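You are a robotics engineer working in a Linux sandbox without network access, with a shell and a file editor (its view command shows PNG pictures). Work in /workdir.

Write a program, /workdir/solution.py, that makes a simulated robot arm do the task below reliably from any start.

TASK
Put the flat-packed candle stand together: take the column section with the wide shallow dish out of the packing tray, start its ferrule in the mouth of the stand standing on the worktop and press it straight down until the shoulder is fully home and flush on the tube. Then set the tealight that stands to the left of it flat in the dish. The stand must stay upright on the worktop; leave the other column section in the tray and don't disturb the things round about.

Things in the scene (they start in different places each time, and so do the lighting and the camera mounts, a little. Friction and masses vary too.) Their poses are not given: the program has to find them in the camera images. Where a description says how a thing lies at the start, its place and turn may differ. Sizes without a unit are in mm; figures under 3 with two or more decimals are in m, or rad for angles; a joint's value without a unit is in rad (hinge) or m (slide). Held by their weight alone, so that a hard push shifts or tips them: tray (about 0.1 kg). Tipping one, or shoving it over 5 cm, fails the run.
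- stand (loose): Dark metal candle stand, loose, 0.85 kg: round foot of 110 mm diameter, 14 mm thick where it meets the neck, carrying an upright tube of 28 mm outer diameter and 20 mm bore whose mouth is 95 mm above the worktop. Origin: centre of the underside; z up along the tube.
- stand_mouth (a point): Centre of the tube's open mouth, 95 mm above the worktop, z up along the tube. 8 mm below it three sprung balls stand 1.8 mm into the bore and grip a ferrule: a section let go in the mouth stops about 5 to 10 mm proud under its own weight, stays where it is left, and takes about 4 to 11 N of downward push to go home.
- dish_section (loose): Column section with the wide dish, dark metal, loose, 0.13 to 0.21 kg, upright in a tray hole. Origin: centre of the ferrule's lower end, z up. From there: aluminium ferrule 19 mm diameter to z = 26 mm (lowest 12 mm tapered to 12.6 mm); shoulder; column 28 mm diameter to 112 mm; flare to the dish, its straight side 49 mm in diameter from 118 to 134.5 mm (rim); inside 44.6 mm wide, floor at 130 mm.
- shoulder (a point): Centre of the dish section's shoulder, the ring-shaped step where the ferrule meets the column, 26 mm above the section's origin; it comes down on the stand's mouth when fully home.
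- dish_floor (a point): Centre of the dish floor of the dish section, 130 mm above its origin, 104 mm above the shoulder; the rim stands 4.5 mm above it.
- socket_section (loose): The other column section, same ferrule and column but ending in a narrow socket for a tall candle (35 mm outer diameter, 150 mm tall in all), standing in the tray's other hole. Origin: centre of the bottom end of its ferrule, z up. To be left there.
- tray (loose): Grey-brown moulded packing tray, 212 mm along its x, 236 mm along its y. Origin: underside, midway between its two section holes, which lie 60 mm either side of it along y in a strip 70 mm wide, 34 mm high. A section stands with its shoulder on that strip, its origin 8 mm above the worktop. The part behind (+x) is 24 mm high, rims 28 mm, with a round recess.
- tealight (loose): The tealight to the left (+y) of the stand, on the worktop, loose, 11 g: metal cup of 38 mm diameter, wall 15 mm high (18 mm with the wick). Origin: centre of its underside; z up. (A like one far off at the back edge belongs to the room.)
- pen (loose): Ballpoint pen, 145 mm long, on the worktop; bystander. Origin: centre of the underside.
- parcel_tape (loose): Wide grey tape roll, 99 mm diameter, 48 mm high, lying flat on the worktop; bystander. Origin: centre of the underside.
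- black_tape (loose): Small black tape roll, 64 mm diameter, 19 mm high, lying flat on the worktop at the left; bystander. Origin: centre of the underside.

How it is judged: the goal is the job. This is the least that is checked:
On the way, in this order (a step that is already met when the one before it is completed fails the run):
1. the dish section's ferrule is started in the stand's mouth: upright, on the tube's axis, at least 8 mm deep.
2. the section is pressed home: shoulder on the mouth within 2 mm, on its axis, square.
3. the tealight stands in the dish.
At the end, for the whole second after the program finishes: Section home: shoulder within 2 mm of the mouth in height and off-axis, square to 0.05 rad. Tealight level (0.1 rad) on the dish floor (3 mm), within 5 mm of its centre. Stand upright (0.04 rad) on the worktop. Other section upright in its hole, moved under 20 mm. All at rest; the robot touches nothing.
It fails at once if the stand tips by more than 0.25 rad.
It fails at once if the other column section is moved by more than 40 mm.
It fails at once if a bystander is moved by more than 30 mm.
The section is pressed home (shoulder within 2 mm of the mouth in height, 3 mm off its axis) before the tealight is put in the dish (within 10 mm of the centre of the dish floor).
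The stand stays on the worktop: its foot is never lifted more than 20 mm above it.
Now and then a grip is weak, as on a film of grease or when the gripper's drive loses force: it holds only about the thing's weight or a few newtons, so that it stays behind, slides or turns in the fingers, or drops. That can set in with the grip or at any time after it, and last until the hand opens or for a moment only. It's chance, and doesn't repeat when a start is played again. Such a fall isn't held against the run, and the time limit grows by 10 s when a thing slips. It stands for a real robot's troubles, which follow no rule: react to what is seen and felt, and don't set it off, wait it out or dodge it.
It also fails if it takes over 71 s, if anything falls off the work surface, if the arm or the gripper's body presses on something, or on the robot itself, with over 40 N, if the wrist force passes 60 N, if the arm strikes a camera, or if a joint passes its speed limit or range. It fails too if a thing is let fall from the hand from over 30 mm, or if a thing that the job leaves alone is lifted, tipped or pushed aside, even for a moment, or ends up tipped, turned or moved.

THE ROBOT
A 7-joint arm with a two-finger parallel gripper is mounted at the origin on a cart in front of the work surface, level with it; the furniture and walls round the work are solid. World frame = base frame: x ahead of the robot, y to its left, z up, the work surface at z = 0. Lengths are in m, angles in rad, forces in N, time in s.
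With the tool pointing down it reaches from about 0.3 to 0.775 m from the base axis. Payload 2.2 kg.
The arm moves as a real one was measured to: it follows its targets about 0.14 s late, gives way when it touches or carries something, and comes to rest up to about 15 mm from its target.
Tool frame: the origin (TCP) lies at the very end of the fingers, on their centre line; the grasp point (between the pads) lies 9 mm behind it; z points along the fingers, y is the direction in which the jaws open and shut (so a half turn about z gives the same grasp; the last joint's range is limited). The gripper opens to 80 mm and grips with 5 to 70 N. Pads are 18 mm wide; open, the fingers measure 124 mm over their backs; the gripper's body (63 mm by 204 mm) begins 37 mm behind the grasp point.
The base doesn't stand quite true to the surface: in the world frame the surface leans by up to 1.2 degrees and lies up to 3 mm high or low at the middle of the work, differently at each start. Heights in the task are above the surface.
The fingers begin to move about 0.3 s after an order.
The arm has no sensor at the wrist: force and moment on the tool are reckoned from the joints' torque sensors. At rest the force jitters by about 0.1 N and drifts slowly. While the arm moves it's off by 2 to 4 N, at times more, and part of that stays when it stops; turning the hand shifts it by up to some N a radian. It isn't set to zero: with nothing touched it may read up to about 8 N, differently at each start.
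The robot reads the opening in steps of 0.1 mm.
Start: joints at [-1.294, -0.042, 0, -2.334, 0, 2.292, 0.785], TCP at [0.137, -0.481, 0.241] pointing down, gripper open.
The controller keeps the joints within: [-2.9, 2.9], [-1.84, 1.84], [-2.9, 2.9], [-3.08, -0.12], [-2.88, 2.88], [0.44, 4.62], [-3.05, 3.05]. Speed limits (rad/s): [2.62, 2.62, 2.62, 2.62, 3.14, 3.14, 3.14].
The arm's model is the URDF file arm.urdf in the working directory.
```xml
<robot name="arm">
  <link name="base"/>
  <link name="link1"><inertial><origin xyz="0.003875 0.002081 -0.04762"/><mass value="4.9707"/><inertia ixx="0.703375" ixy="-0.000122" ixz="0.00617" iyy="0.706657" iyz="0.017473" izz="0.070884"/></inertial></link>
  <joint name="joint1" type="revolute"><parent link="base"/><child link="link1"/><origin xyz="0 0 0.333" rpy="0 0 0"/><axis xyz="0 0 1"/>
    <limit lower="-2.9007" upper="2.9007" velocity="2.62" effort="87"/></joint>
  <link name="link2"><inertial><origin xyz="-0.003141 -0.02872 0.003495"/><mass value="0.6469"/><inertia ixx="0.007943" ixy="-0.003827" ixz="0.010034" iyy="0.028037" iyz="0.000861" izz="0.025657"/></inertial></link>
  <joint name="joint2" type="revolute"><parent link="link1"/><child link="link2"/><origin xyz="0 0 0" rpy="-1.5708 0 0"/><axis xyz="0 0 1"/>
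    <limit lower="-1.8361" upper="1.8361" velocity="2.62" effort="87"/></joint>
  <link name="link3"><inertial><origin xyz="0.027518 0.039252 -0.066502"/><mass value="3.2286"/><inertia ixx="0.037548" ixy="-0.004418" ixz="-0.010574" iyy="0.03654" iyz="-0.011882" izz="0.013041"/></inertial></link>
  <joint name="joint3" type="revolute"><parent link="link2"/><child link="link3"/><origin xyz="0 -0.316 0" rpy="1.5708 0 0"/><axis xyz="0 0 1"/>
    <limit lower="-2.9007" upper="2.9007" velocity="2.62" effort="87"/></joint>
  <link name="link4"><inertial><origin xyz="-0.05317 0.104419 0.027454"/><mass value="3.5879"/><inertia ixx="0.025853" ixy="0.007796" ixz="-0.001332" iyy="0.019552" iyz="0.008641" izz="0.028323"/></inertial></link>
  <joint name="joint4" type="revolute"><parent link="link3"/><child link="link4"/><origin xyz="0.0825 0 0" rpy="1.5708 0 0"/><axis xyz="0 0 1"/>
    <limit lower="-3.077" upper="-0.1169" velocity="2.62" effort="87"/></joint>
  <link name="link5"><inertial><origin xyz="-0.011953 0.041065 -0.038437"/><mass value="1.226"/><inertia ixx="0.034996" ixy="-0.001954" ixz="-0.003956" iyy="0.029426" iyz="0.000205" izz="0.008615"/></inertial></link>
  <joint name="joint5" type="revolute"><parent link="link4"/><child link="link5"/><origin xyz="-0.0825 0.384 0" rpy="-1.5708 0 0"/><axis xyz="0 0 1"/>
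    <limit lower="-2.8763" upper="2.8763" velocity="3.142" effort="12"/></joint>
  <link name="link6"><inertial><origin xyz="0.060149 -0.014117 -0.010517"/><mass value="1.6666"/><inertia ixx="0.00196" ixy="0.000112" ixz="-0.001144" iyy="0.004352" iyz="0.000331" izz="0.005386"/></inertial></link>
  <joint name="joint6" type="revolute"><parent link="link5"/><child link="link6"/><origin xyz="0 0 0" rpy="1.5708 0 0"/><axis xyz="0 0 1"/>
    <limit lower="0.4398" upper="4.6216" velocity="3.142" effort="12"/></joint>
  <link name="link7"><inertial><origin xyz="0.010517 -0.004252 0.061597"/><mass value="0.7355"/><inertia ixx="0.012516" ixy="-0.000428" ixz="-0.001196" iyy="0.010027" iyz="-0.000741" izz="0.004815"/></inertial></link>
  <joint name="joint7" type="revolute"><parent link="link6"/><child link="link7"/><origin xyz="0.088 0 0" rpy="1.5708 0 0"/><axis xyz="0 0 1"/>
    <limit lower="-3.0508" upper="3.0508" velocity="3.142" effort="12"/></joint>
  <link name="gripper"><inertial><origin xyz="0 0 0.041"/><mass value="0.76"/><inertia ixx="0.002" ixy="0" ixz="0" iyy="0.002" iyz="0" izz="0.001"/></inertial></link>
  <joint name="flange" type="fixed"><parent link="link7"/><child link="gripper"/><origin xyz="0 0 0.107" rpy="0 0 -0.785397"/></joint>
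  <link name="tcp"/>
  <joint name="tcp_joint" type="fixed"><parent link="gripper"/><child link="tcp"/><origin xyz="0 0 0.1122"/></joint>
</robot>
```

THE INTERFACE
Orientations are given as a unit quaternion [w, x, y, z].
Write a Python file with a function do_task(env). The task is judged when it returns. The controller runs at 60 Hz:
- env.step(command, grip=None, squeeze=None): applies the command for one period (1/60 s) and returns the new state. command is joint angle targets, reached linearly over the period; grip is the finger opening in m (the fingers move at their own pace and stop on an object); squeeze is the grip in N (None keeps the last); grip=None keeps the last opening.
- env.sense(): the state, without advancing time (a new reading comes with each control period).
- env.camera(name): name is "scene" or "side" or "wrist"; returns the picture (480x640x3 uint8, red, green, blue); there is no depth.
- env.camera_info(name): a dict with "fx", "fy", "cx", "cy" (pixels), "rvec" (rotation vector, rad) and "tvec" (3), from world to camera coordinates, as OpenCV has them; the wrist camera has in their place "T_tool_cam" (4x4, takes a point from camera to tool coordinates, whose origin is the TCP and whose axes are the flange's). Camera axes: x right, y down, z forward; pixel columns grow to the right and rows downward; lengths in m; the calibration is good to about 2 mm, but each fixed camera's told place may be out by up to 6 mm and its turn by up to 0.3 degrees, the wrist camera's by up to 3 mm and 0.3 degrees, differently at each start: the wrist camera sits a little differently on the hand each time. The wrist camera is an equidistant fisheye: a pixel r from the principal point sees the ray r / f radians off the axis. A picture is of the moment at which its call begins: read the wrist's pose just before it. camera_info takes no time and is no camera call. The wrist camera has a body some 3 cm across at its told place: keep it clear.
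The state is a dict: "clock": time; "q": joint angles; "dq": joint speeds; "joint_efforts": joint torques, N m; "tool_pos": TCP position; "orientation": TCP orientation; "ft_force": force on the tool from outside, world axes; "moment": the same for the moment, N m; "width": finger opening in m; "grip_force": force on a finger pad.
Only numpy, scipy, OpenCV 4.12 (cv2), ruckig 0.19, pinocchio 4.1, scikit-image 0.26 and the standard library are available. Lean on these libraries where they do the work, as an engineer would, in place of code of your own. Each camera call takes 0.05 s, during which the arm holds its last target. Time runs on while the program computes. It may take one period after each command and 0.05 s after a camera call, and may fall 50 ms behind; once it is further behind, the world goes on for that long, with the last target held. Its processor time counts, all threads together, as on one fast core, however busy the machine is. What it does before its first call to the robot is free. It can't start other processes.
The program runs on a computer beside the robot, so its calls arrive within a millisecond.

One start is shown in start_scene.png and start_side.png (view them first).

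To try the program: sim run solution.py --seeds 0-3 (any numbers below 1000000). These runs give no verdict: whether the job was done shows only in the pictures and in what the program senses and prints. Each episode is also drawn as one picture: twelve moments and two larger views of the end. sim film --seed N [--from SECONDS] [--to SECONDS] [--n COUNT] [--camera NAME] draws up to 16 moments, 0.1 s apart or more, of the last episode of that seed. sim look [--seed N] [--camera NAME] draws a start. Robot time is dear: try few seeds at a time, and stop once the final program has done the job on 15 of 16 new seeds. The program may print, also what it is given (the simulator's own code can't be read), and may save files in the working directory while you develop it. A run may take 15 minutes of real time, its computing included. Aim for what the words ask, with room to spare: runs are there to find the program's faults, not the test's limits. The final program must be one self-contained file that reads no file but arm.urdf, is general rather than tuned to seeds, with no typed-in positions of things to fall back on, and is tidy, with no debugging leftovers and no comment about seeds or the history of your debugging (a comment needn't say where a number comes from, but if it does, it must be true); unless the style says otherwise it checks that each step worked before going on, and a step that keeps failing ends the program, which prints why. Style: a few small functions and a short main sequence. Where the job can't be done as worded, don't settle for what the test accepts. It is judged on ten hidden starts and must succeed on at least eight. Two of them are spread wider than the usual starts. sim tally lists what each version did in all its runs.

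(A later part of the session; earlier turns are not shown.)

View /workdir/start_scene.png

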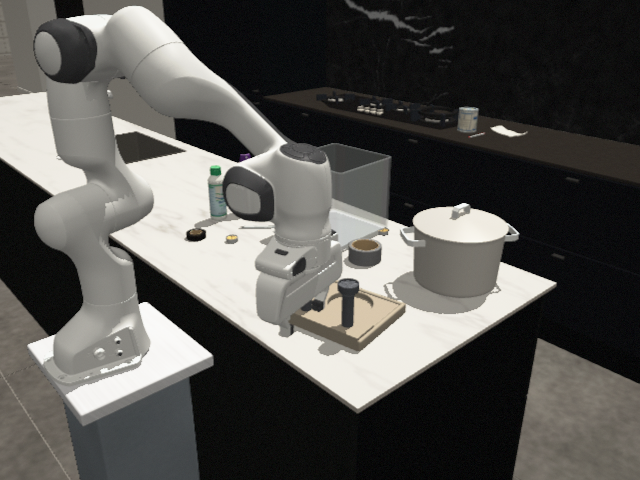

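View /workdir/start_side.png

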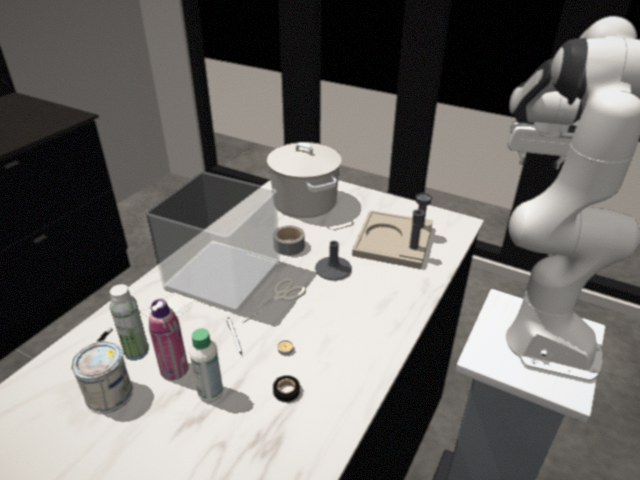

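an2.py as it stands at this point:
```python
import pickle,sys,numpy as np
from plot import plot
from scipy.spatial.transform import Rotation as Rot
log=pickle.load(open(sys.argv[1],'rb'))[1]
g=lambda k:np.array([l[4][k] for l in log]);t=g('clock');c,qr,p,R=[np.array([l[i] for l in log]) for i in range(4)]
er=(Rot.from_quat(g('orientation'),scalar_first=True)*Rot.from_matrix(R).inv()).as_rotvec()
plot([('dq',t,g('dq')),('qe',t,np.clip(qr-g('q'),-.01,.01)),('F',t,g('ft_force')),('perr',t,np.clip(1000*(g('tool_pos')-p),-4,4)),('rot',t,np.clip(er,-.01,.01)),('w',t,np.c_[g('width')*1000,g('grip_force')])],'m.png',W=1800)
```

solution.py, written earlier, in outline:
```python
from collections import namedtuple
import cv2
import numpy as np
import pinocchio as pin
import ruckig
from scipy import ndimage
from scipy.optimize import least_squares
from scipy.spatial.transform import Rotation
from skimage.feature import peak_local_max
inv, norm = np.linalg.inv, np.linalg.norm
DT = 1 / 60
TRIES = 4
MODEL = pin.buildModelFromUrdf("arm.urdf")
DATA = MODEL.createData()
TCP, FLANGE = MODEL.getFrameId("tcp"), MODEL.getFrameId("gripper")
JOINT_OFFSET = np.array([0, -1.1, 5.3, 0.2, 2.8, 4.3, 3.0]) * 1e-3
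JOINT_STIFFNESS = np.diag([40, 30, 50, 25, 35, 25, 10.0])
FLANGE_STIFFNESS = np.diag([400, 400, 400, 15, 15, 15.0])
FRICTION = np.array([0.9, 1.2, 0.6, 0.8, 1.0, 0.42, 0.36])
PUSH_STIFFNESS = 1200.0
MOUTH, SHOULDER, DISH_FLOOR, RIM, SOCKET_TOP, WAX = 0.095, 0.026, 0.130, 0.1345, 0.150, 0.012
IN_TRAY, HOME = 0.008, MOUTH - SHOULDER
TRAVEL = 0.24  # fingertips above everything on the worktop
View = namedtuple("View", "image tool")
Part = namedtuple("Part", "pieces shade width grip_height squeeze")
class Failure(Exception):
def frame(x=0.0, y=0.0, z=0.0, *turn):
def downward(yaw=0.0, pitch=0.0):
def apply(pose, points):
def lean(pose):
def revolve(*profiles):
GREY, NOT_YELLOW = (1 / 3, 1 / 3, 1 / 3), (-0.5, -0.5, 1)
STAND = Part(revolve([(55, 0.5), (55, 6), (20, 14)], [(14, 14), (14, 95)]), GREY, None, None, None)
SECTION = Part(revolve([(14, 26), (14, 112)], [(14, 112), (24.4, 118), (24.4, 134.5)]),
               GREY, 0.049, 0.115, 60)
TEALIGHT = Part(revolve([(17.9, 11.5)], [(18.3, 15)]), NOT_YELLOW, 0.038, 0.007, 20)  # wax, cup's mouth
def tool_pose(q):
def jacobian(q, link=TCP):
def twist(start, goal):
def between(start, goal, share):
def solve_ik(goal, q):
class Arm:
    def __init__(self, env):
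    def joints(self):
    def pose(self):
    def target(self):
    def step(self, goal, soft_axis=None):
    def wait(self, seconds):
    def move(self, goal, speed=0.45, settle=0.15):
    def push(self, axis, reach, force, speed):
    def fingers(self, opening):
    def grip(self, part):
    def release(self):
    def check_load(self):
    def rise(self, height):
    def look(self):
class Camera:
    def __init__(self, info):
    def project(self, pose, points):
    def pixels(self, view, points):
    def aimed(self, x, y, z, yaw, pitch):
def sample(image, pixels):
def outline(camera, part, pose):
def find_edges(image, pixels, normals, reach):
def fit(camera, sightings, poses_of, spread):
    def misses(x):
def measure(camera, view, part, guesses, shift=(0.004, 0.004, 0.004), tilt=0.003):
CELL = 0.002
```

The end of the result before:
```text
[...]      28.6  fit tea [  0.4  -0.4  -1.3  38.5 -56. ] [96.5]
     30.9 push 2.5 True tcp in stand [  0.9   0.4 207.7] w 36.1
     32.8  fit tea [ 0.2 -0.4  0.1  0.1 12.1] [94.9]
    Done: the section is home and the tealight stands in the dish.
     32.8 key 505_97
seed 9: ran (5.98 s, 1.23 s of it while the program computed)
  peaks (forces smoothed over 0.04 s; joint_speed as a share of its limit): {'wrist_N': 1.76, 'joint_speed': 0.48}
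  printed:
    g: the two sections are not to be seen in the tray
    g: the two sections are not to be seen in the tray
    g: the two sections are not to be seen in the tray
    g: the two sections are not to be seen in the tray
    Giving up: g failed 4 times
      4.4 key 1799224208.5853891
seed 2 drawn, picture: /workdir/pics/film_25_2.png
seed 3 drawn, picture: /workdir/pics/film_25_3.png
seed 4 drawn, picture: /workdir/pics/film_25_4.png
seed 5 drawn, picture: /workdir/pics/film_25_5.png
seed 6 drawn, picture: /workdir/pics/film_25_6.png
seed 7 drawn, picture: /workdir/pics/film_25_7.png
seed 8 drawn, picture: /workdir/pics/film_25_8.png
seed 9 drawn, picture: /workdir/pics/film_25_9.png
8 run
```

```bash
cd /workdir; python3 - <<'E'
import pickle,cv2,glob
d=pickle.load(open(glob.glob('data/r_17*')[0],'rb'));cv2.imwrite('m0.png',cv2.resize(d[2][0][1][...,::-1],None,fx=2,fy=2))
E
python3 an2.py data/r_482_92.pkl
```

View /workdir/m0.png

View /workdir/m.png

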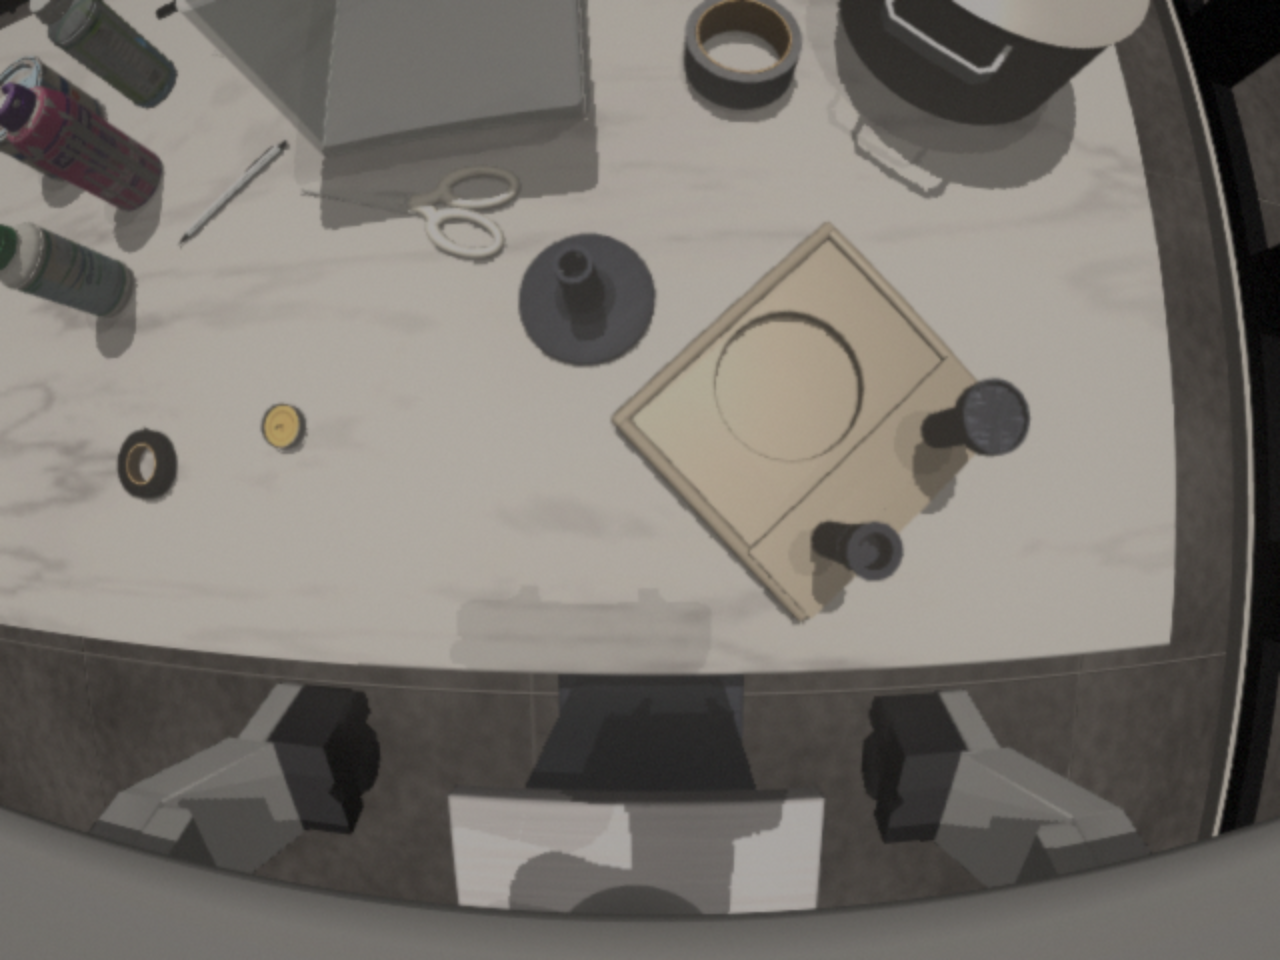

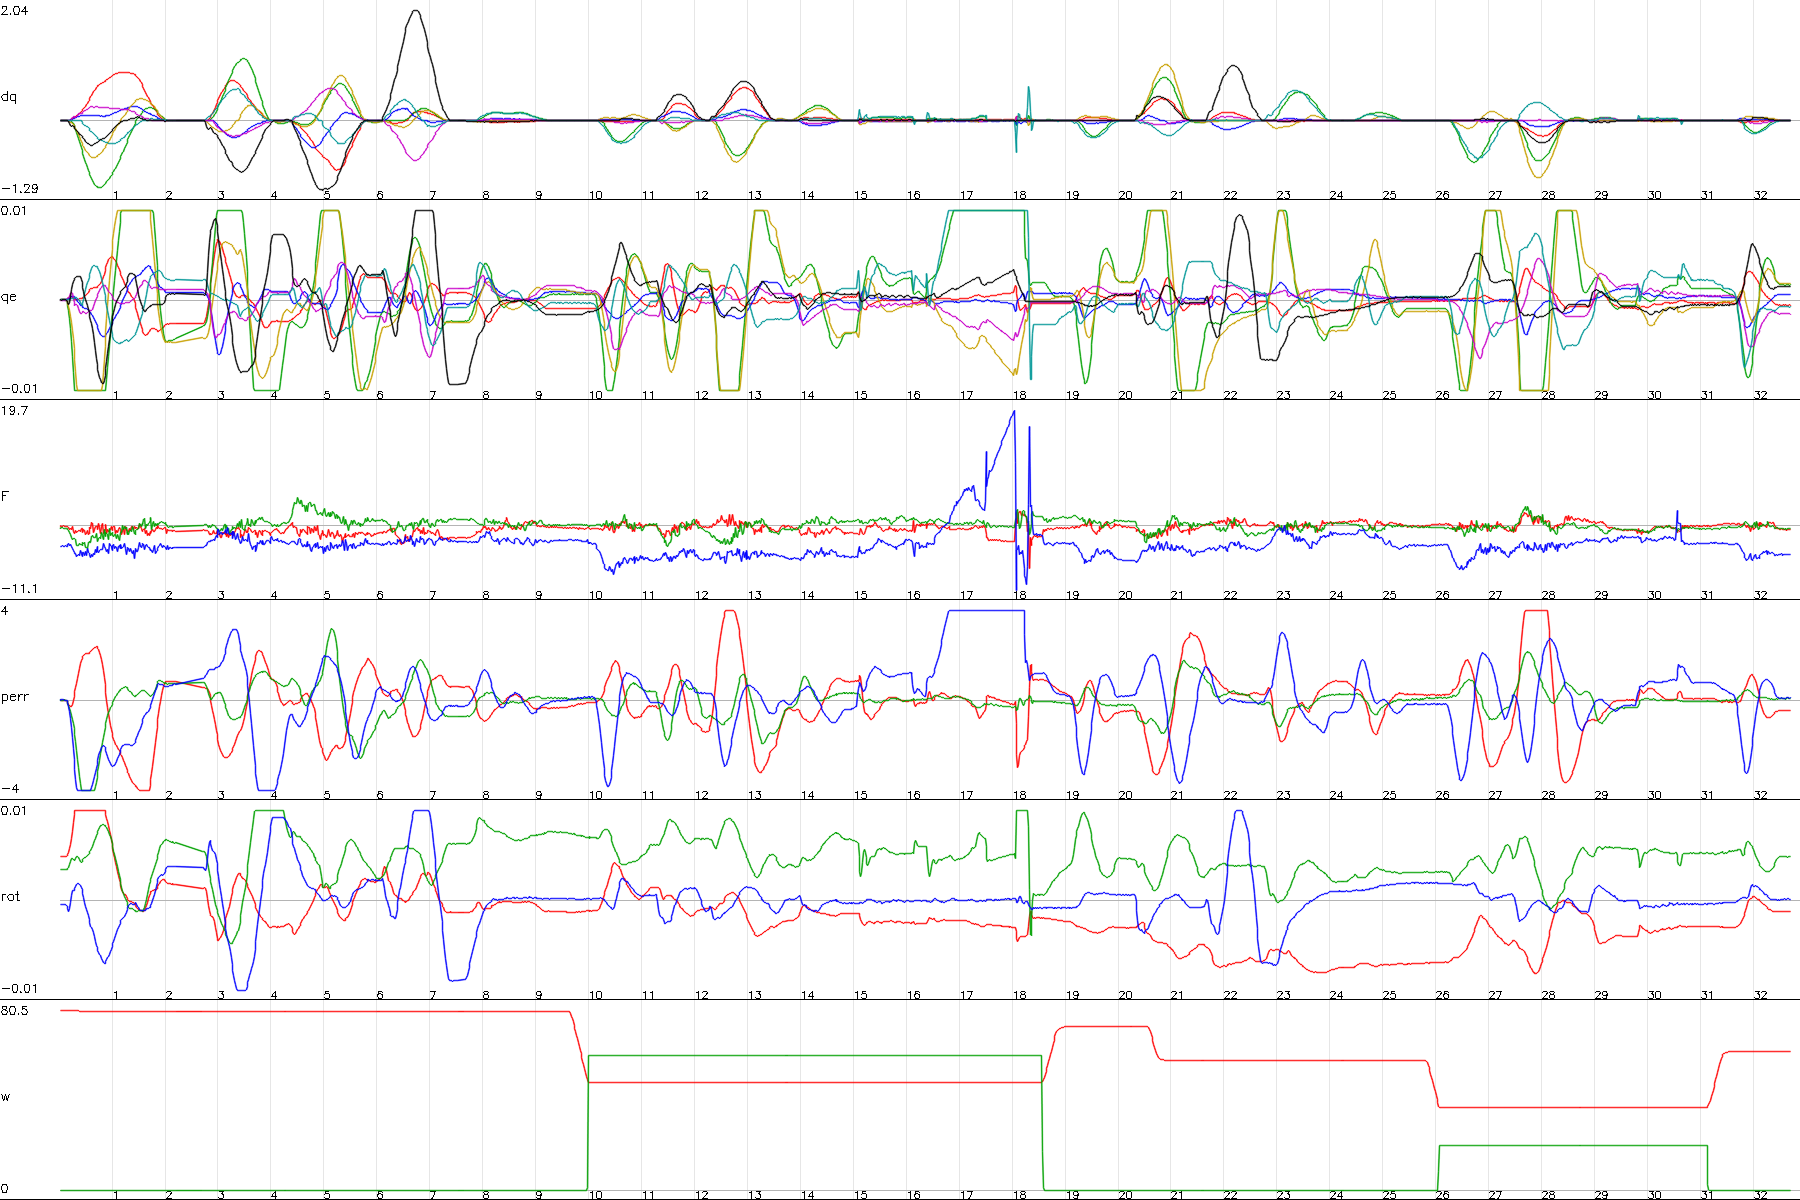

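```bash
cd /workdir; cat > det.py <<'E'
import pickle,glob,solution as S,numpy as np
from solution import *
np.set_printoptions(precision=1,suppress=True,linewidth=200)
def overviews():
    for f in sorted(glob.glob('data/r_*')):
        d,log,V=pickle.load(open(f,'rb'));yield f,Camera(d['info']),View(V[0][1].astype(np.float32),V[0][2])
    for f in sorted(glob.glob('data/p3*'))+sorted(glob.glob('data/o_*')):
        d=pickle.load(open(f,'rb'));s=d[2][1];yield f,Camera(d[0]['wrist']),View(s[2].astype(np.float32),tool_pose(s[1]['q']+JOINT_OFFSET))
if __name__=='__main__':
  _p=S.peaks
  def pk(score,least):
    r=_p(score,.1);print('    ',[(round(float(a),2),(b*1e3).round().astype(int).tolist()) for a,b in r]);return _p(score,least)
  S.peaks=pk
  for f,c,v in overviews():
    print(f)
    try:print('  ->',np.array(find_sections(c,v))[0]*1e3)
    except Failure as e:print('  FAIL',e)
E
python3 det.py | head -44
```

```text
data/r_1799224208.5853891.pkl
     [(0.3, [458, -236])]
     [(0.16, [460, -222])]
  FAIL the two sections are not to be seen in the tray
data/r_465_86.pkl
     [(0.87, [468, -224]), (0.54, [652, -52]), (0.3, [460, -100]), (0.3, [696, 490])]
     [(0.74, [470, -102]), (0.53, [648, -54]), (0.39, [466, -222]), (0.21, [412, 480])]
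  -> [ 468. -224.]
data/r_482_92.pkl
     [(0.82, [500, -306]), (0.49, [476, -196]), (0.25, [696, 486]), (0.24, [730, -96])]
     [(0.71, [480, -190]), (0.43, [502, -300]), (0.35, [712, 500]), (0.28, [484, -246])]
  -> [ 500. -306.]
data/r_505_97.pkl
     [(0.84, [422, -240]), (0.48, [390, -120]), (0.35, [384, -86]), (0.31, [692, 484])]
     [(0.78, [388, -124]), (0.44, [710, 496]), (0.41, [422, -240]), (0.28, [678, 468])]
  -> [ 422. -240.]
data/r_533_-77.pkl
     [(0.8, [480, -382]), (0.34, [480, -264]), (0.26, [694, 490]), (0.26, [490, -430])]
     [(0.78, [474, -264]), (0.65, [472, -302]), (0.41, [472, -372]), (0.27, [498, -322])]
  -> [ 480. -382.]
data/r_552_-48.pkl
     [(0.89, [518, -334]), (0.35, [508, -216]), (0.25, [698, 496]), (0.22, [530, -260])]
     [(0.81, [504, -216]), (0.46, [512, -330]), (0.25, [706, -346]), (0.24, [520, -248])]
  -> [ 518. -334.]
data/r_553_-3.pkl
     [(0.7, [374, -378]), (0.39, [386, -264]), (0.34, [702, 490]), (0.23, [376, -320])]
     [(0.7, [380, -262]), (0.6, [376, -364]), (0.29, [686, 474]), (0.28, [384, -306])]
  -> [ 374. -378.]
data/r_591_3.pkl
     [(0.63, [480, -280]), (0.25, [728, -86]), (0.25, [694, 486]), (0.23, [514, -400])]
     [(0.55, [508, -398]), (0.45, [710, 498]), (0.3, [482, -272]), (0.27, [724, -90])]
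  -> [ 480. -280.]
data/r_616_-29.pkl
     [(0.81, [458, -280]), (0.33, [480, -398]), (0.26, [694, 496]), (0.25, [552, -190])]
     [(0.63, [474, -398]), (0.48, [452, -270]), (0.42, [454, -312]), (0.28, [452, -212])]
  -> [ 458. -280.]
data/r_630_-49.pkl
     [(0.84, [490, -286]), (0.32, [508, -336]), (0.31, [494, -408]), (0.3, [692, 486])]
     [(0.45, [482, -412]), (0.43, [710, 498]), (0.42, [484, -282]), (0.26, [680, 462])]
  -> [ 490. -286.]
data/p3_04.pkl
     [(0.73, [480, -382]), (0.33, [480, -268]), (0.32, [482, -316]), (0.24, [762, -120])]
     [(0.81, [476, -266]), (0.5, [482, -370]), (0.4, [490, -308]), (0.21, [698, 484])]
  -> [ 480. -382.]
```

```bash
cd /workdir; (sed '/^def do_task/,$d' solution.py; cat <<'E'
import pickle
def do_task(env):
    j=Job(env);v=j.look_over();s=env.sense()
    pickle.dump(({'wrist':env.camera_info('wrist')},None,[None,('w',s,v.image.astype(np.uint8))]),open('data/o_%d.pkl'%(v.image.sum()),'wb'))
E
) > probe5.py; sim run probe5.py --seeds 10-29 | tail -1
python3 - <<'E'
import glob,pickle,cv2,numpy as np
im=[cv2.putText(cv2.resize(pickle.load(open(f,'rb'))[2][1][2][:380,:,::-1],None,fx=.75,fy=.75,interpolation=cv2.INTER_AREA),f[7:12],(5,275),0,.6,(0,0,255),2) for f in sorted(glob.glob('data/o_*'))];im+=[im[0]*0]*(-len(im)%4)
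cv2.imwrite('m.png',np.vstack([np.hstack(im[i:i+4]) for i in range(0,len(im),4)]))
E
```

View /workdir/m.png

```text
20 run
```

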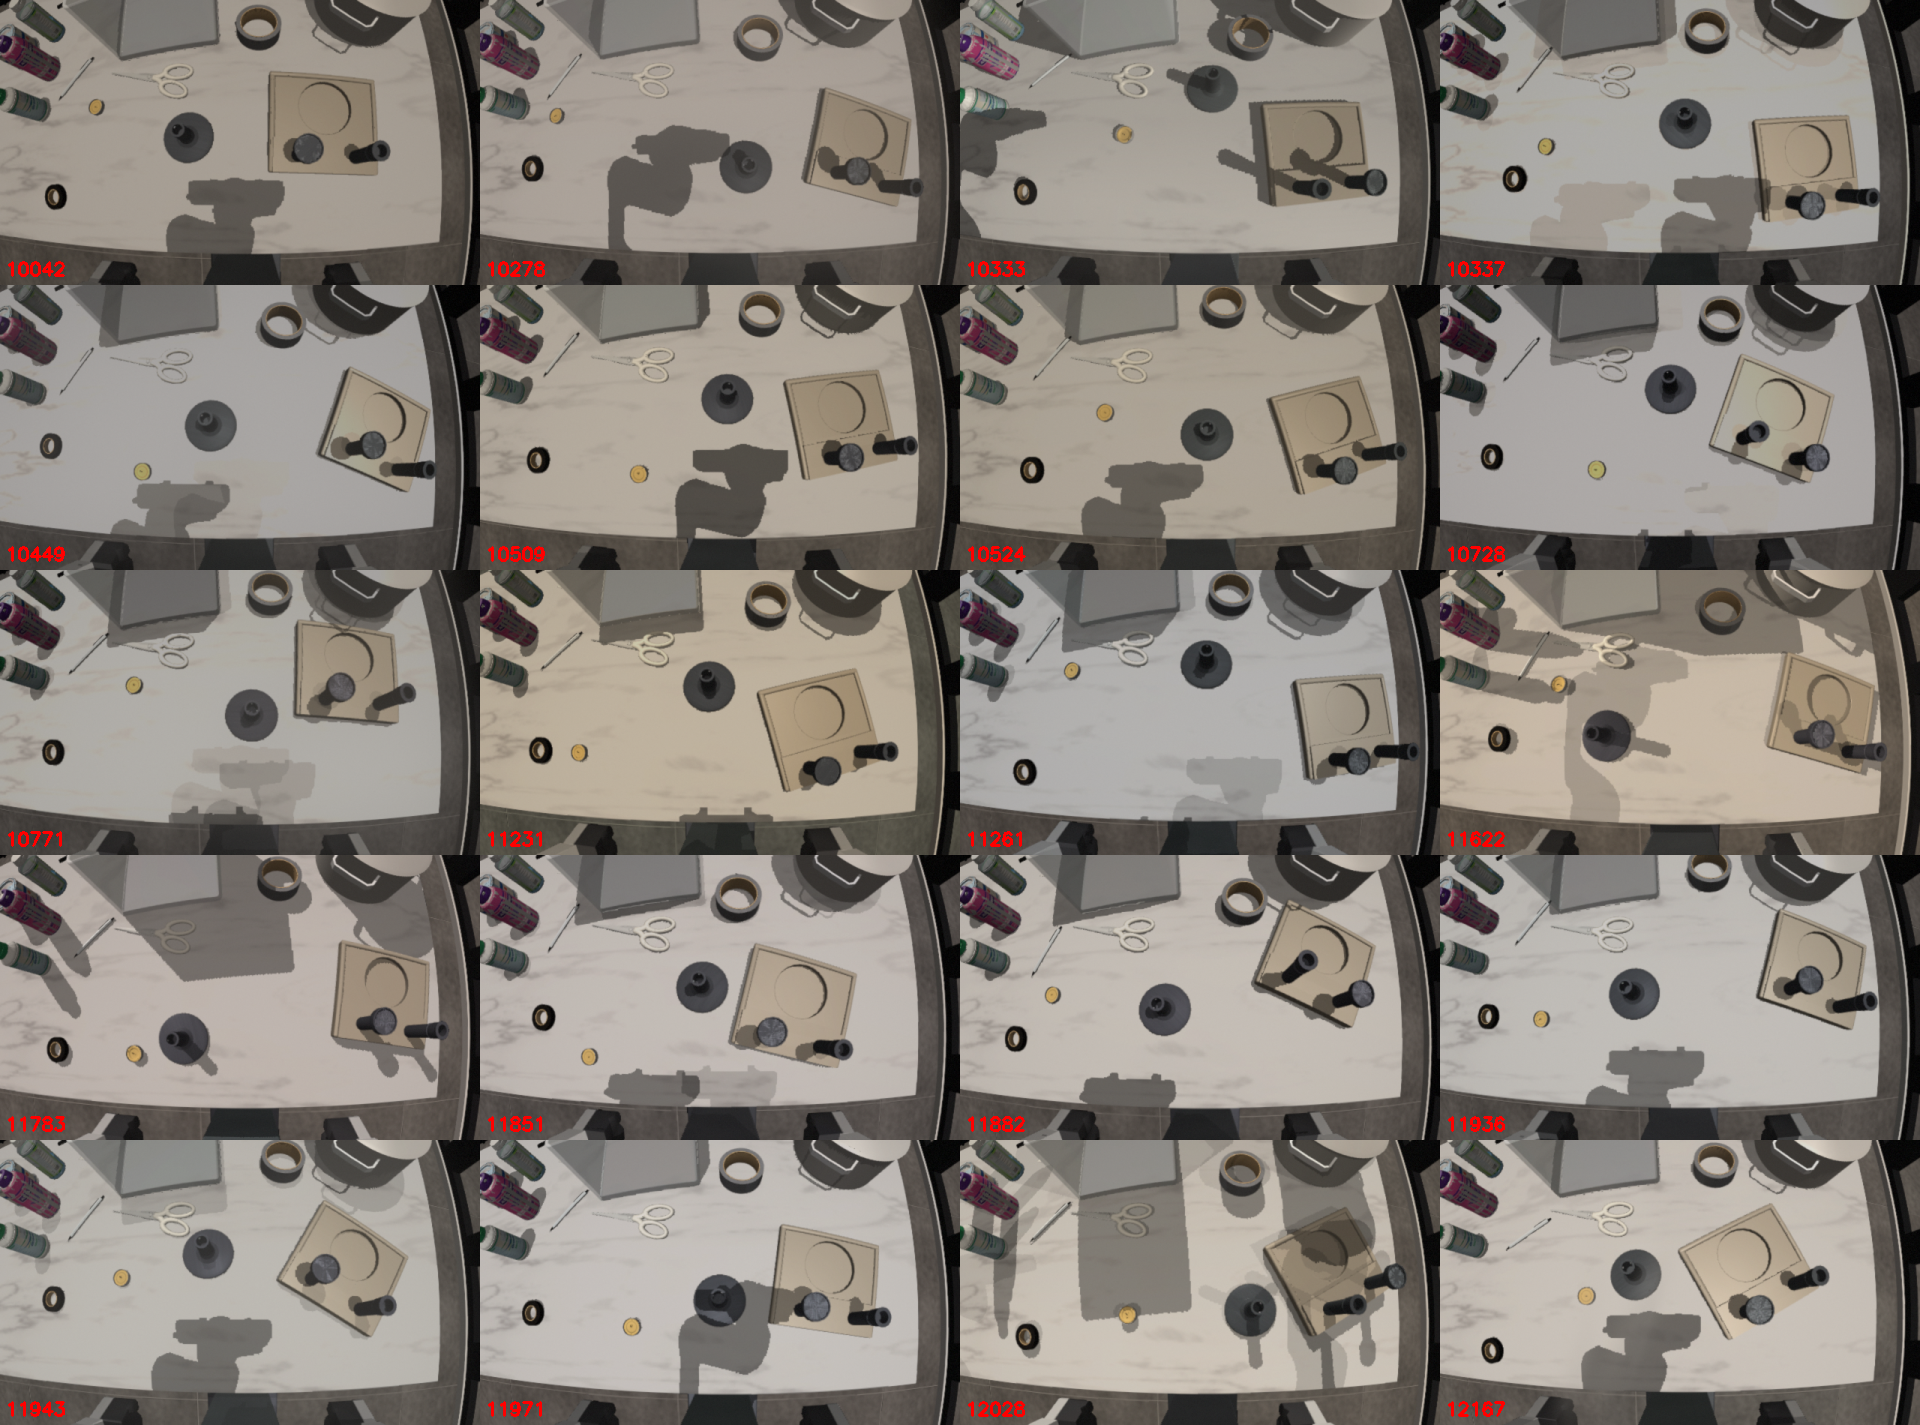

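```bash
cd /workdir; cat > det2.py <<'E'
from det import *
import time
def find_sections(camera, view):
    flat = plan_view(camera, view, 0.034)
    tan = np.minimum(flat[..., 0] - flat[..., 1], flat[..., 1] - flat[..., 2]) > 0.015
    t = np.minimum(1, 3 * coverage(tan, 0.04))
    col = coverage(plan_view(camera, view, 0.07)[..., 0] < -0.15, 0.008)
    column=t*col
    dishes = peaks(column * roundness(plan_view(camera, view, IN_TRAY + RIM), 0.0245), 0.2)
    sockets = peaks(column * roundness(plan_view(camera, view, IN_TRAY + SOCKET_TOP), 0.0175), 0.15)
    pairs = sorted([(a + b,a,b, dish, socket) for a, dish in dishes for b, socket in sockets if abs(norm(dish - socket) - 0.12) < 0.012],key=lambda p:-p[0])
    o=[]
    for s,a,b,d,k in pairs[:2]:
        ij=lambda p:tuple(np.round((p-GRID[0,0,:2])/CELL).astype(int))
        seen=inv(view.tool@camera.mount)@frame(*d,IN_TRAY)
        x,m=fit(camera,[(SECTION,view)],lambda x:[seen@frame(*x)],np.array([.005]*3))
        o.append(f'{a:.2f} {b:.2f} d{norm(d-k)*1e3:.0f} t{t[ij(d)]:.1f} {t[ij(k)]:.1f} c{col[ij(d)]:.1f} {col[ij(k)]:.1f} m{m[0]:.2f} {(d*1e3).round()}')
    return ' | '.join(o)
for f,c,v in overviews():
    fl=plan_view(c,v,.005);a=peaks(roundness(fl,.055)*coverage(fl[...,0]<-.25,.05),.1)
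    fl=plan_view(c,v,WAX);b=peaks(roundness(fl,.018)*coverage(fl[...,0]-fl[...,2]>.35,.014),.1)
    P=lambda a:f'{a[0][0]:.2f}/{a[1][0] if len(a)>1 else 0:.2f} {(a[0][1]*1e3).round()}'
    print(f[5:12],P(a),P(b),find_sections(c,v))
E
python3 det2.py
```

```text
r_17992 0.95/0.20 [560.  36.] 0.87/0.00 [462. 296.] 0.88 0.80 d122 t1.0 1.0 c1.0 1.0 m1.00 [ 458. -236.] | 0.27 0.44 d127 t1.0 1.0 c1.0 1.0 m0.19 [ 374. -138.]
r_465_8 0.96/0.48 [464.  86.] 0.88/0.00 [412. 404.] 0.87 0.82 d122 t1.0 1.0 c1.0 1.0 m1.00 [ 468. -224.] | 0.40 0.46 d113 t1.0 1.0 c1.0 1.0 m0.09 [ 506. -488.]
r_482_9 0.95/0.44 [480.  90.] 0.89/0.21 [586. 256.] 0.82 0.71 d118 t1.0 1.0 c1.0 1.0 m0.95 [ 500. -306.] | 0.39 0.43 d112 t1.0 1.0 c1.0 1.0 m0.21 [ 510. -480.]
r_505_9 0.97/0.33 [504.  96.] 0.88/0.35 [498. 340.] 0.84 0.78 d121 t1.0 1.0 c1.0 1.0 m0.97 [ 422. -240.] | 0.48 0.42 d118 t1.0 0.9 c1.0 1.0 m0.47 [ 390. -120.]
r_533_- 0.96/0.29 [532. -76.] 0.87/0.27 [542. 336.] 0.80 0.78 d118 t1.0 1.0 c1.0 1.0 m0.85 [ 480. -382.] | 0.38 0.78 d117 t1.0 1.0 c1.0 1.0 m0.17 [ 578. -318.]
r_552_- 0.96/0.26 [550. -48.] 0.88/0.29 [452. 222.] 0.89 0.81 d119 t1.0 1.0 c1.0 1.0 m0.90 [ 518. -334.] | 0.36 0.81 d114 t1.0 1.0 c1.0 1.0 m0.17 [ 606. -266.]
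r_553_- 0.96/0.41 [554.  -6.] 0.90/0.31 [448. 202.] 0.70 0.70 d116 t1.0 1.0 c1.0 1.0 m1.00 [ 374. -378.]
r_591_3 0.94/0.44 [588.   6.] 0.89/0.27 [480. 242.] 0.79 0.55 d122 t1.0 1.0 c1.0 1.0 m0.93 [ 478. -280.] | 0.38 0.55 d127 t1.0 1.0 c1.0 1.0 m0.20 [ 596. -306.]
r_616_- 0.96/0.21 [614. -30.] 0.87/0.26 [582. 312.] 0.81 0.63 d119 t1.0 1.0 c1.0 1.0 m0.97 [ 458. -280.] | 0.38 0.63 d127 t1.0 1.0 c1.0 1.0 m0.15 [ 572. -318.]
r_630_- 0.94/0.24 [632. -50.] 0.87/0.39 [500. 156.] 0.84 0.45 d126 t1.0 1.0 c1.0 1.0 m0.90 [ 490. -286.] | 0.38 0.37 d114 t1.0 1.0 c1.0 1.0 m0.16 [ 622. -486.]
p3_04.p 0.92/0.33 [532. -76.] 0.88/0.27 [540. 336.] 0.73 0.81 d116 t1.0 1.0 c1.0 1.0 m0.90 [ 480. -382.] | 0.34 0.50 d129 t1.0 1.0 c1.0 1.0 m0.21 [ 464. -498.]
p3_05.p 0.94/0.43 [588.   4.] 0.90/0.31 [480. 242.] 0.80 0.64 d122 t1.0 1.0 c1.0 1.0 m0.97 [ 478. -282.] | 0.37 0.64 d124 t1.0 1.0 c1.0 1.0 m0.09 [ 454. -512.]
p3_06.p 0.97/0.44 [550. -48.] 0.86/0.31 [452. 224.] 0.84 0.82 d117 t1.0 1.0 c1.0 1.0 m0.95 [ 518. -334.] | 0.38 0.44 d117 t1.0 1.0 c1.0 1.0 m0.59 [ 502. -216.]
p3_07.p 0.95/0.45 [480.  90.] 0.89/0.25 [586. 256.] 0.86 0.69 d119 t1.0 1.0 c1.0 1.0 m0.98 [ 500. -306.]
p3_08.p 0.96/0.36 [614. -30.] 0.88/0.27 [580. 312.] 0.85 0.71 d119 t1.0 1.0 c1.0 1.0 m0.97 [ 460. -280.] | 0.31 0.38 d118 t1.0 1.0 c1.0 1.0 m0.21 [ 572. -498.]
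p3_09.p 0.96/0.31 [630. -50.] 0.89/0.39 [500. 156.] 0.86 0.59 d122 t1.0 1.0 c1.0 1.0 m0.93 [ 490. -286.]
p3_10.p 0.94/0.34 [556.  -6.] 0.88/0.33 [448. 204.] 0.68 0.74 d116 t1.0 1.0 c1.0 1.0 m1.00 [ 376. -378.] | 0.55 0.48 d108 t1.0 1.0 c1.0 1.0 m0.19 [ 376. -258.]
p3_11.p 0.97/0.46 [462.  86.] 0.86/0.00 [410. 404.] 0.87 0.80 d122 t1.0 1.0 c1.0 1.0 m0.95 [ 466. -224.] | 0.54 0.38 d120 t1.0 1.0 c1.0 1.0 m0.31 [462. -98.]
o_10042 0.95/0.33 [508. 104.] 0.88/0.32 [588. 334.] 0.83 0.82 d124 t1.0 1.0 c1.0 1.0 m0.86 [ 468. -120.] | 0.33 0.45 d122 t1.0 1.0 c1.0 1.0 m0.57 [ 460. -246.]
o_10278 0.93/0.47 [444. -60.] 0.87/0.24 [572. 390.] 0.79 0.71 d121 t1.0 1.0 c1.0 1.0 m0.95 [ 432. -246.] | 0.34 0.35 d118 t1.0 1.0 c1.0 1.0 m0.18 [ 630. -494.]
o_10333 0.93/0.44 [614. -32.] 0.82/0.33 [514. 154.] 0.87 0.82 d123 t1.0 1.0 c1.0 1.0 m1.00 [ 414. -328.] | 0.47 0.56 d111 t1.0 1.0 c1.0 1.0 m0.62 [ 402. -206.]
o_10337 0.96/0.30 [536. -16.] 0.87/0.30 [494. 300.] 0.84 0.66 d117 t1.0 1.0 c1.0 1.0 m1.00 [ 372. -236.]
o_10449 0.96/0.43 [500.  56.] 0.88/0.00 [402. 204.] 0.84 0.57 d114 t1.0 1.0 c1.0 1.0 m1.00 [ 450. -236.] | 0.38 0.57 d131 t1.0 1.0 c1.0 1.0 m0.21 [ 396. -472.]
o_10509 0.96/0.34 [558. -22.] 0.87/0.21 [398. 166.] 0.86 0.79 d118 t1.0 1.0 c1.0 1.0 m0.95 [ 430. -232.] | 0.35 0.51 d121 t1.0 1.0 c1.0 1.0 m0.41 [ 458. -350.]
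o_10524 0.95/0.33 [480. -20.] 0.91/0.29 [532. 202.] 0.85 0.73 d119 t1.0 1.0 c1.0 1.0 m1.00 [ 408. -260.] | 0.36 0.73 d124 t1.0 1.0 c1.0 1.0 m0.15 [ 506. -480.]
o_10728 0.96/0.38 [580.  14.] 0.85/0.30 [408. 172.] 0.82 0.81 d116 t1.0 1.0 c1.0 1.0 m0.97 [ 430. -244.]
o_10771 0.96/0.22 [490. -30.] 0.87/0.32 [562. 232.] 0.86 0.85 d122 t1.0 1.0 c1.0 1.0 m0.88 [ 524. -180.]
o_11231 0.96/0.37 [552.  18.] 0.87/0.21 [410. 316.] 0.86 0.82 d118 t1.0 1.0 c1.0 1.0 m1.00 [ 382. -188.] | 0.36 0.45 d122 t1.0 1.0 c1.0 1.0 m0.40 [ 410. -304.]
o_11261 0.95/0.24 [602. -20.] 0.88/0.31 [600. 292.] 0.83 0.67 d119 t1.0 1.0 c1.0 1.0 m0.98 [ 398. -288.] | 0.35 0.67 d122 t1.0 1.0 c1.0 1.0 m0.09 [ 326. -490.]
o_11622 0.94/0.67 [448. 150.] 0.85/0.27 [566. 270.] 0.79 0.74 d126 t1.0 1.0 c1.0 1.0 m0.90 [ 444. -252.] | 0.79 0.41 d108 t1.0 1.0 c1.0 1.0 m0.90 [ 444. -252.]
o_11783 0.94/0.26 [408. 112.] 0.86/0.31 [378. 224.] 0.83 0.68 d121 t1.0 1.0 c1.0 1.0 m1.00 [ 442. -258.] | 0.42 0.51 d129 t1.0 1.0 c1.0 1.0 m0.12 [ 388. -370.]
o_11851 0.97/0.48 [518.  32.] 0.88/0.29 [368. 288.] 0.83 0.79 d120 t1.0 1.0 c1.0 1.0 m0.95 [422. -94.] | 0.35 0.36 d126 t1.0 1.0 c1.0 1.0 m0.45 [416. -48.]
o_11882 0.96/0.52 [470.  68.] 0.90/0.33 [510. 338.] 0.83 0.84 d124 t1.0 1.0 c1.0 1.0 m0.88 [ 492. -300.] | 0.40 0.44 d108 t1.0 1.0 c1.0 1.0 m0.45 [ 536. -190.]
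o_11936 0.96/0.20 [504.  92.] 0.88/0.34 [454. 310.] 0.85 0.83 d121 t1.0 1.0 c1.0 1.0 m1.00 [ 512. -234.] | 0.40 0.35 d132 t1.0 1.0 c1.0 1.0 m0.56 [ 490. -362.]
o_11943 0.96/0.29 [558.  62.] 0.89/0.00 [510. 258.] 0.85 0.82 d123 t1.0 1.0 c1.0 1.0 m0.97 [ 502. -150.] | 0.36 0.40 d115 t1.0 1.0 c1.0 1.0 m0.06 [ 506. -488.]
o_11971 0.91/0.34 [458.  -6.] 0.89/0.34 [402. 184.] 0.81 0.84 d119 t1.0 1.0 c1.0 1.0 m0.97 [ 438. -168.] | 0.37 0.39 d122 t1.0 1.0 c1.0 1.0 m0.55 [ 426. -290.]
o_12028 0.96/0.46 [ 438. -112.] 0.85/0.29 [428. 146.] 0.77 0.79 d122 t1.0 1.0 c1.0 1.0 m0.98 [ 502. -382.] | 0.37 0.79 d116 t1.0 1.0 c1.0 1.0 m0.17 [ 558. -286.]
o_12167 0.96/0.34 [514.  88.] 0.88/0.30 [468. 196.] 0.83 0.80 d121 t1.0 1.0 c1.0 1.0 m0.94 [ 432. -138.]
```

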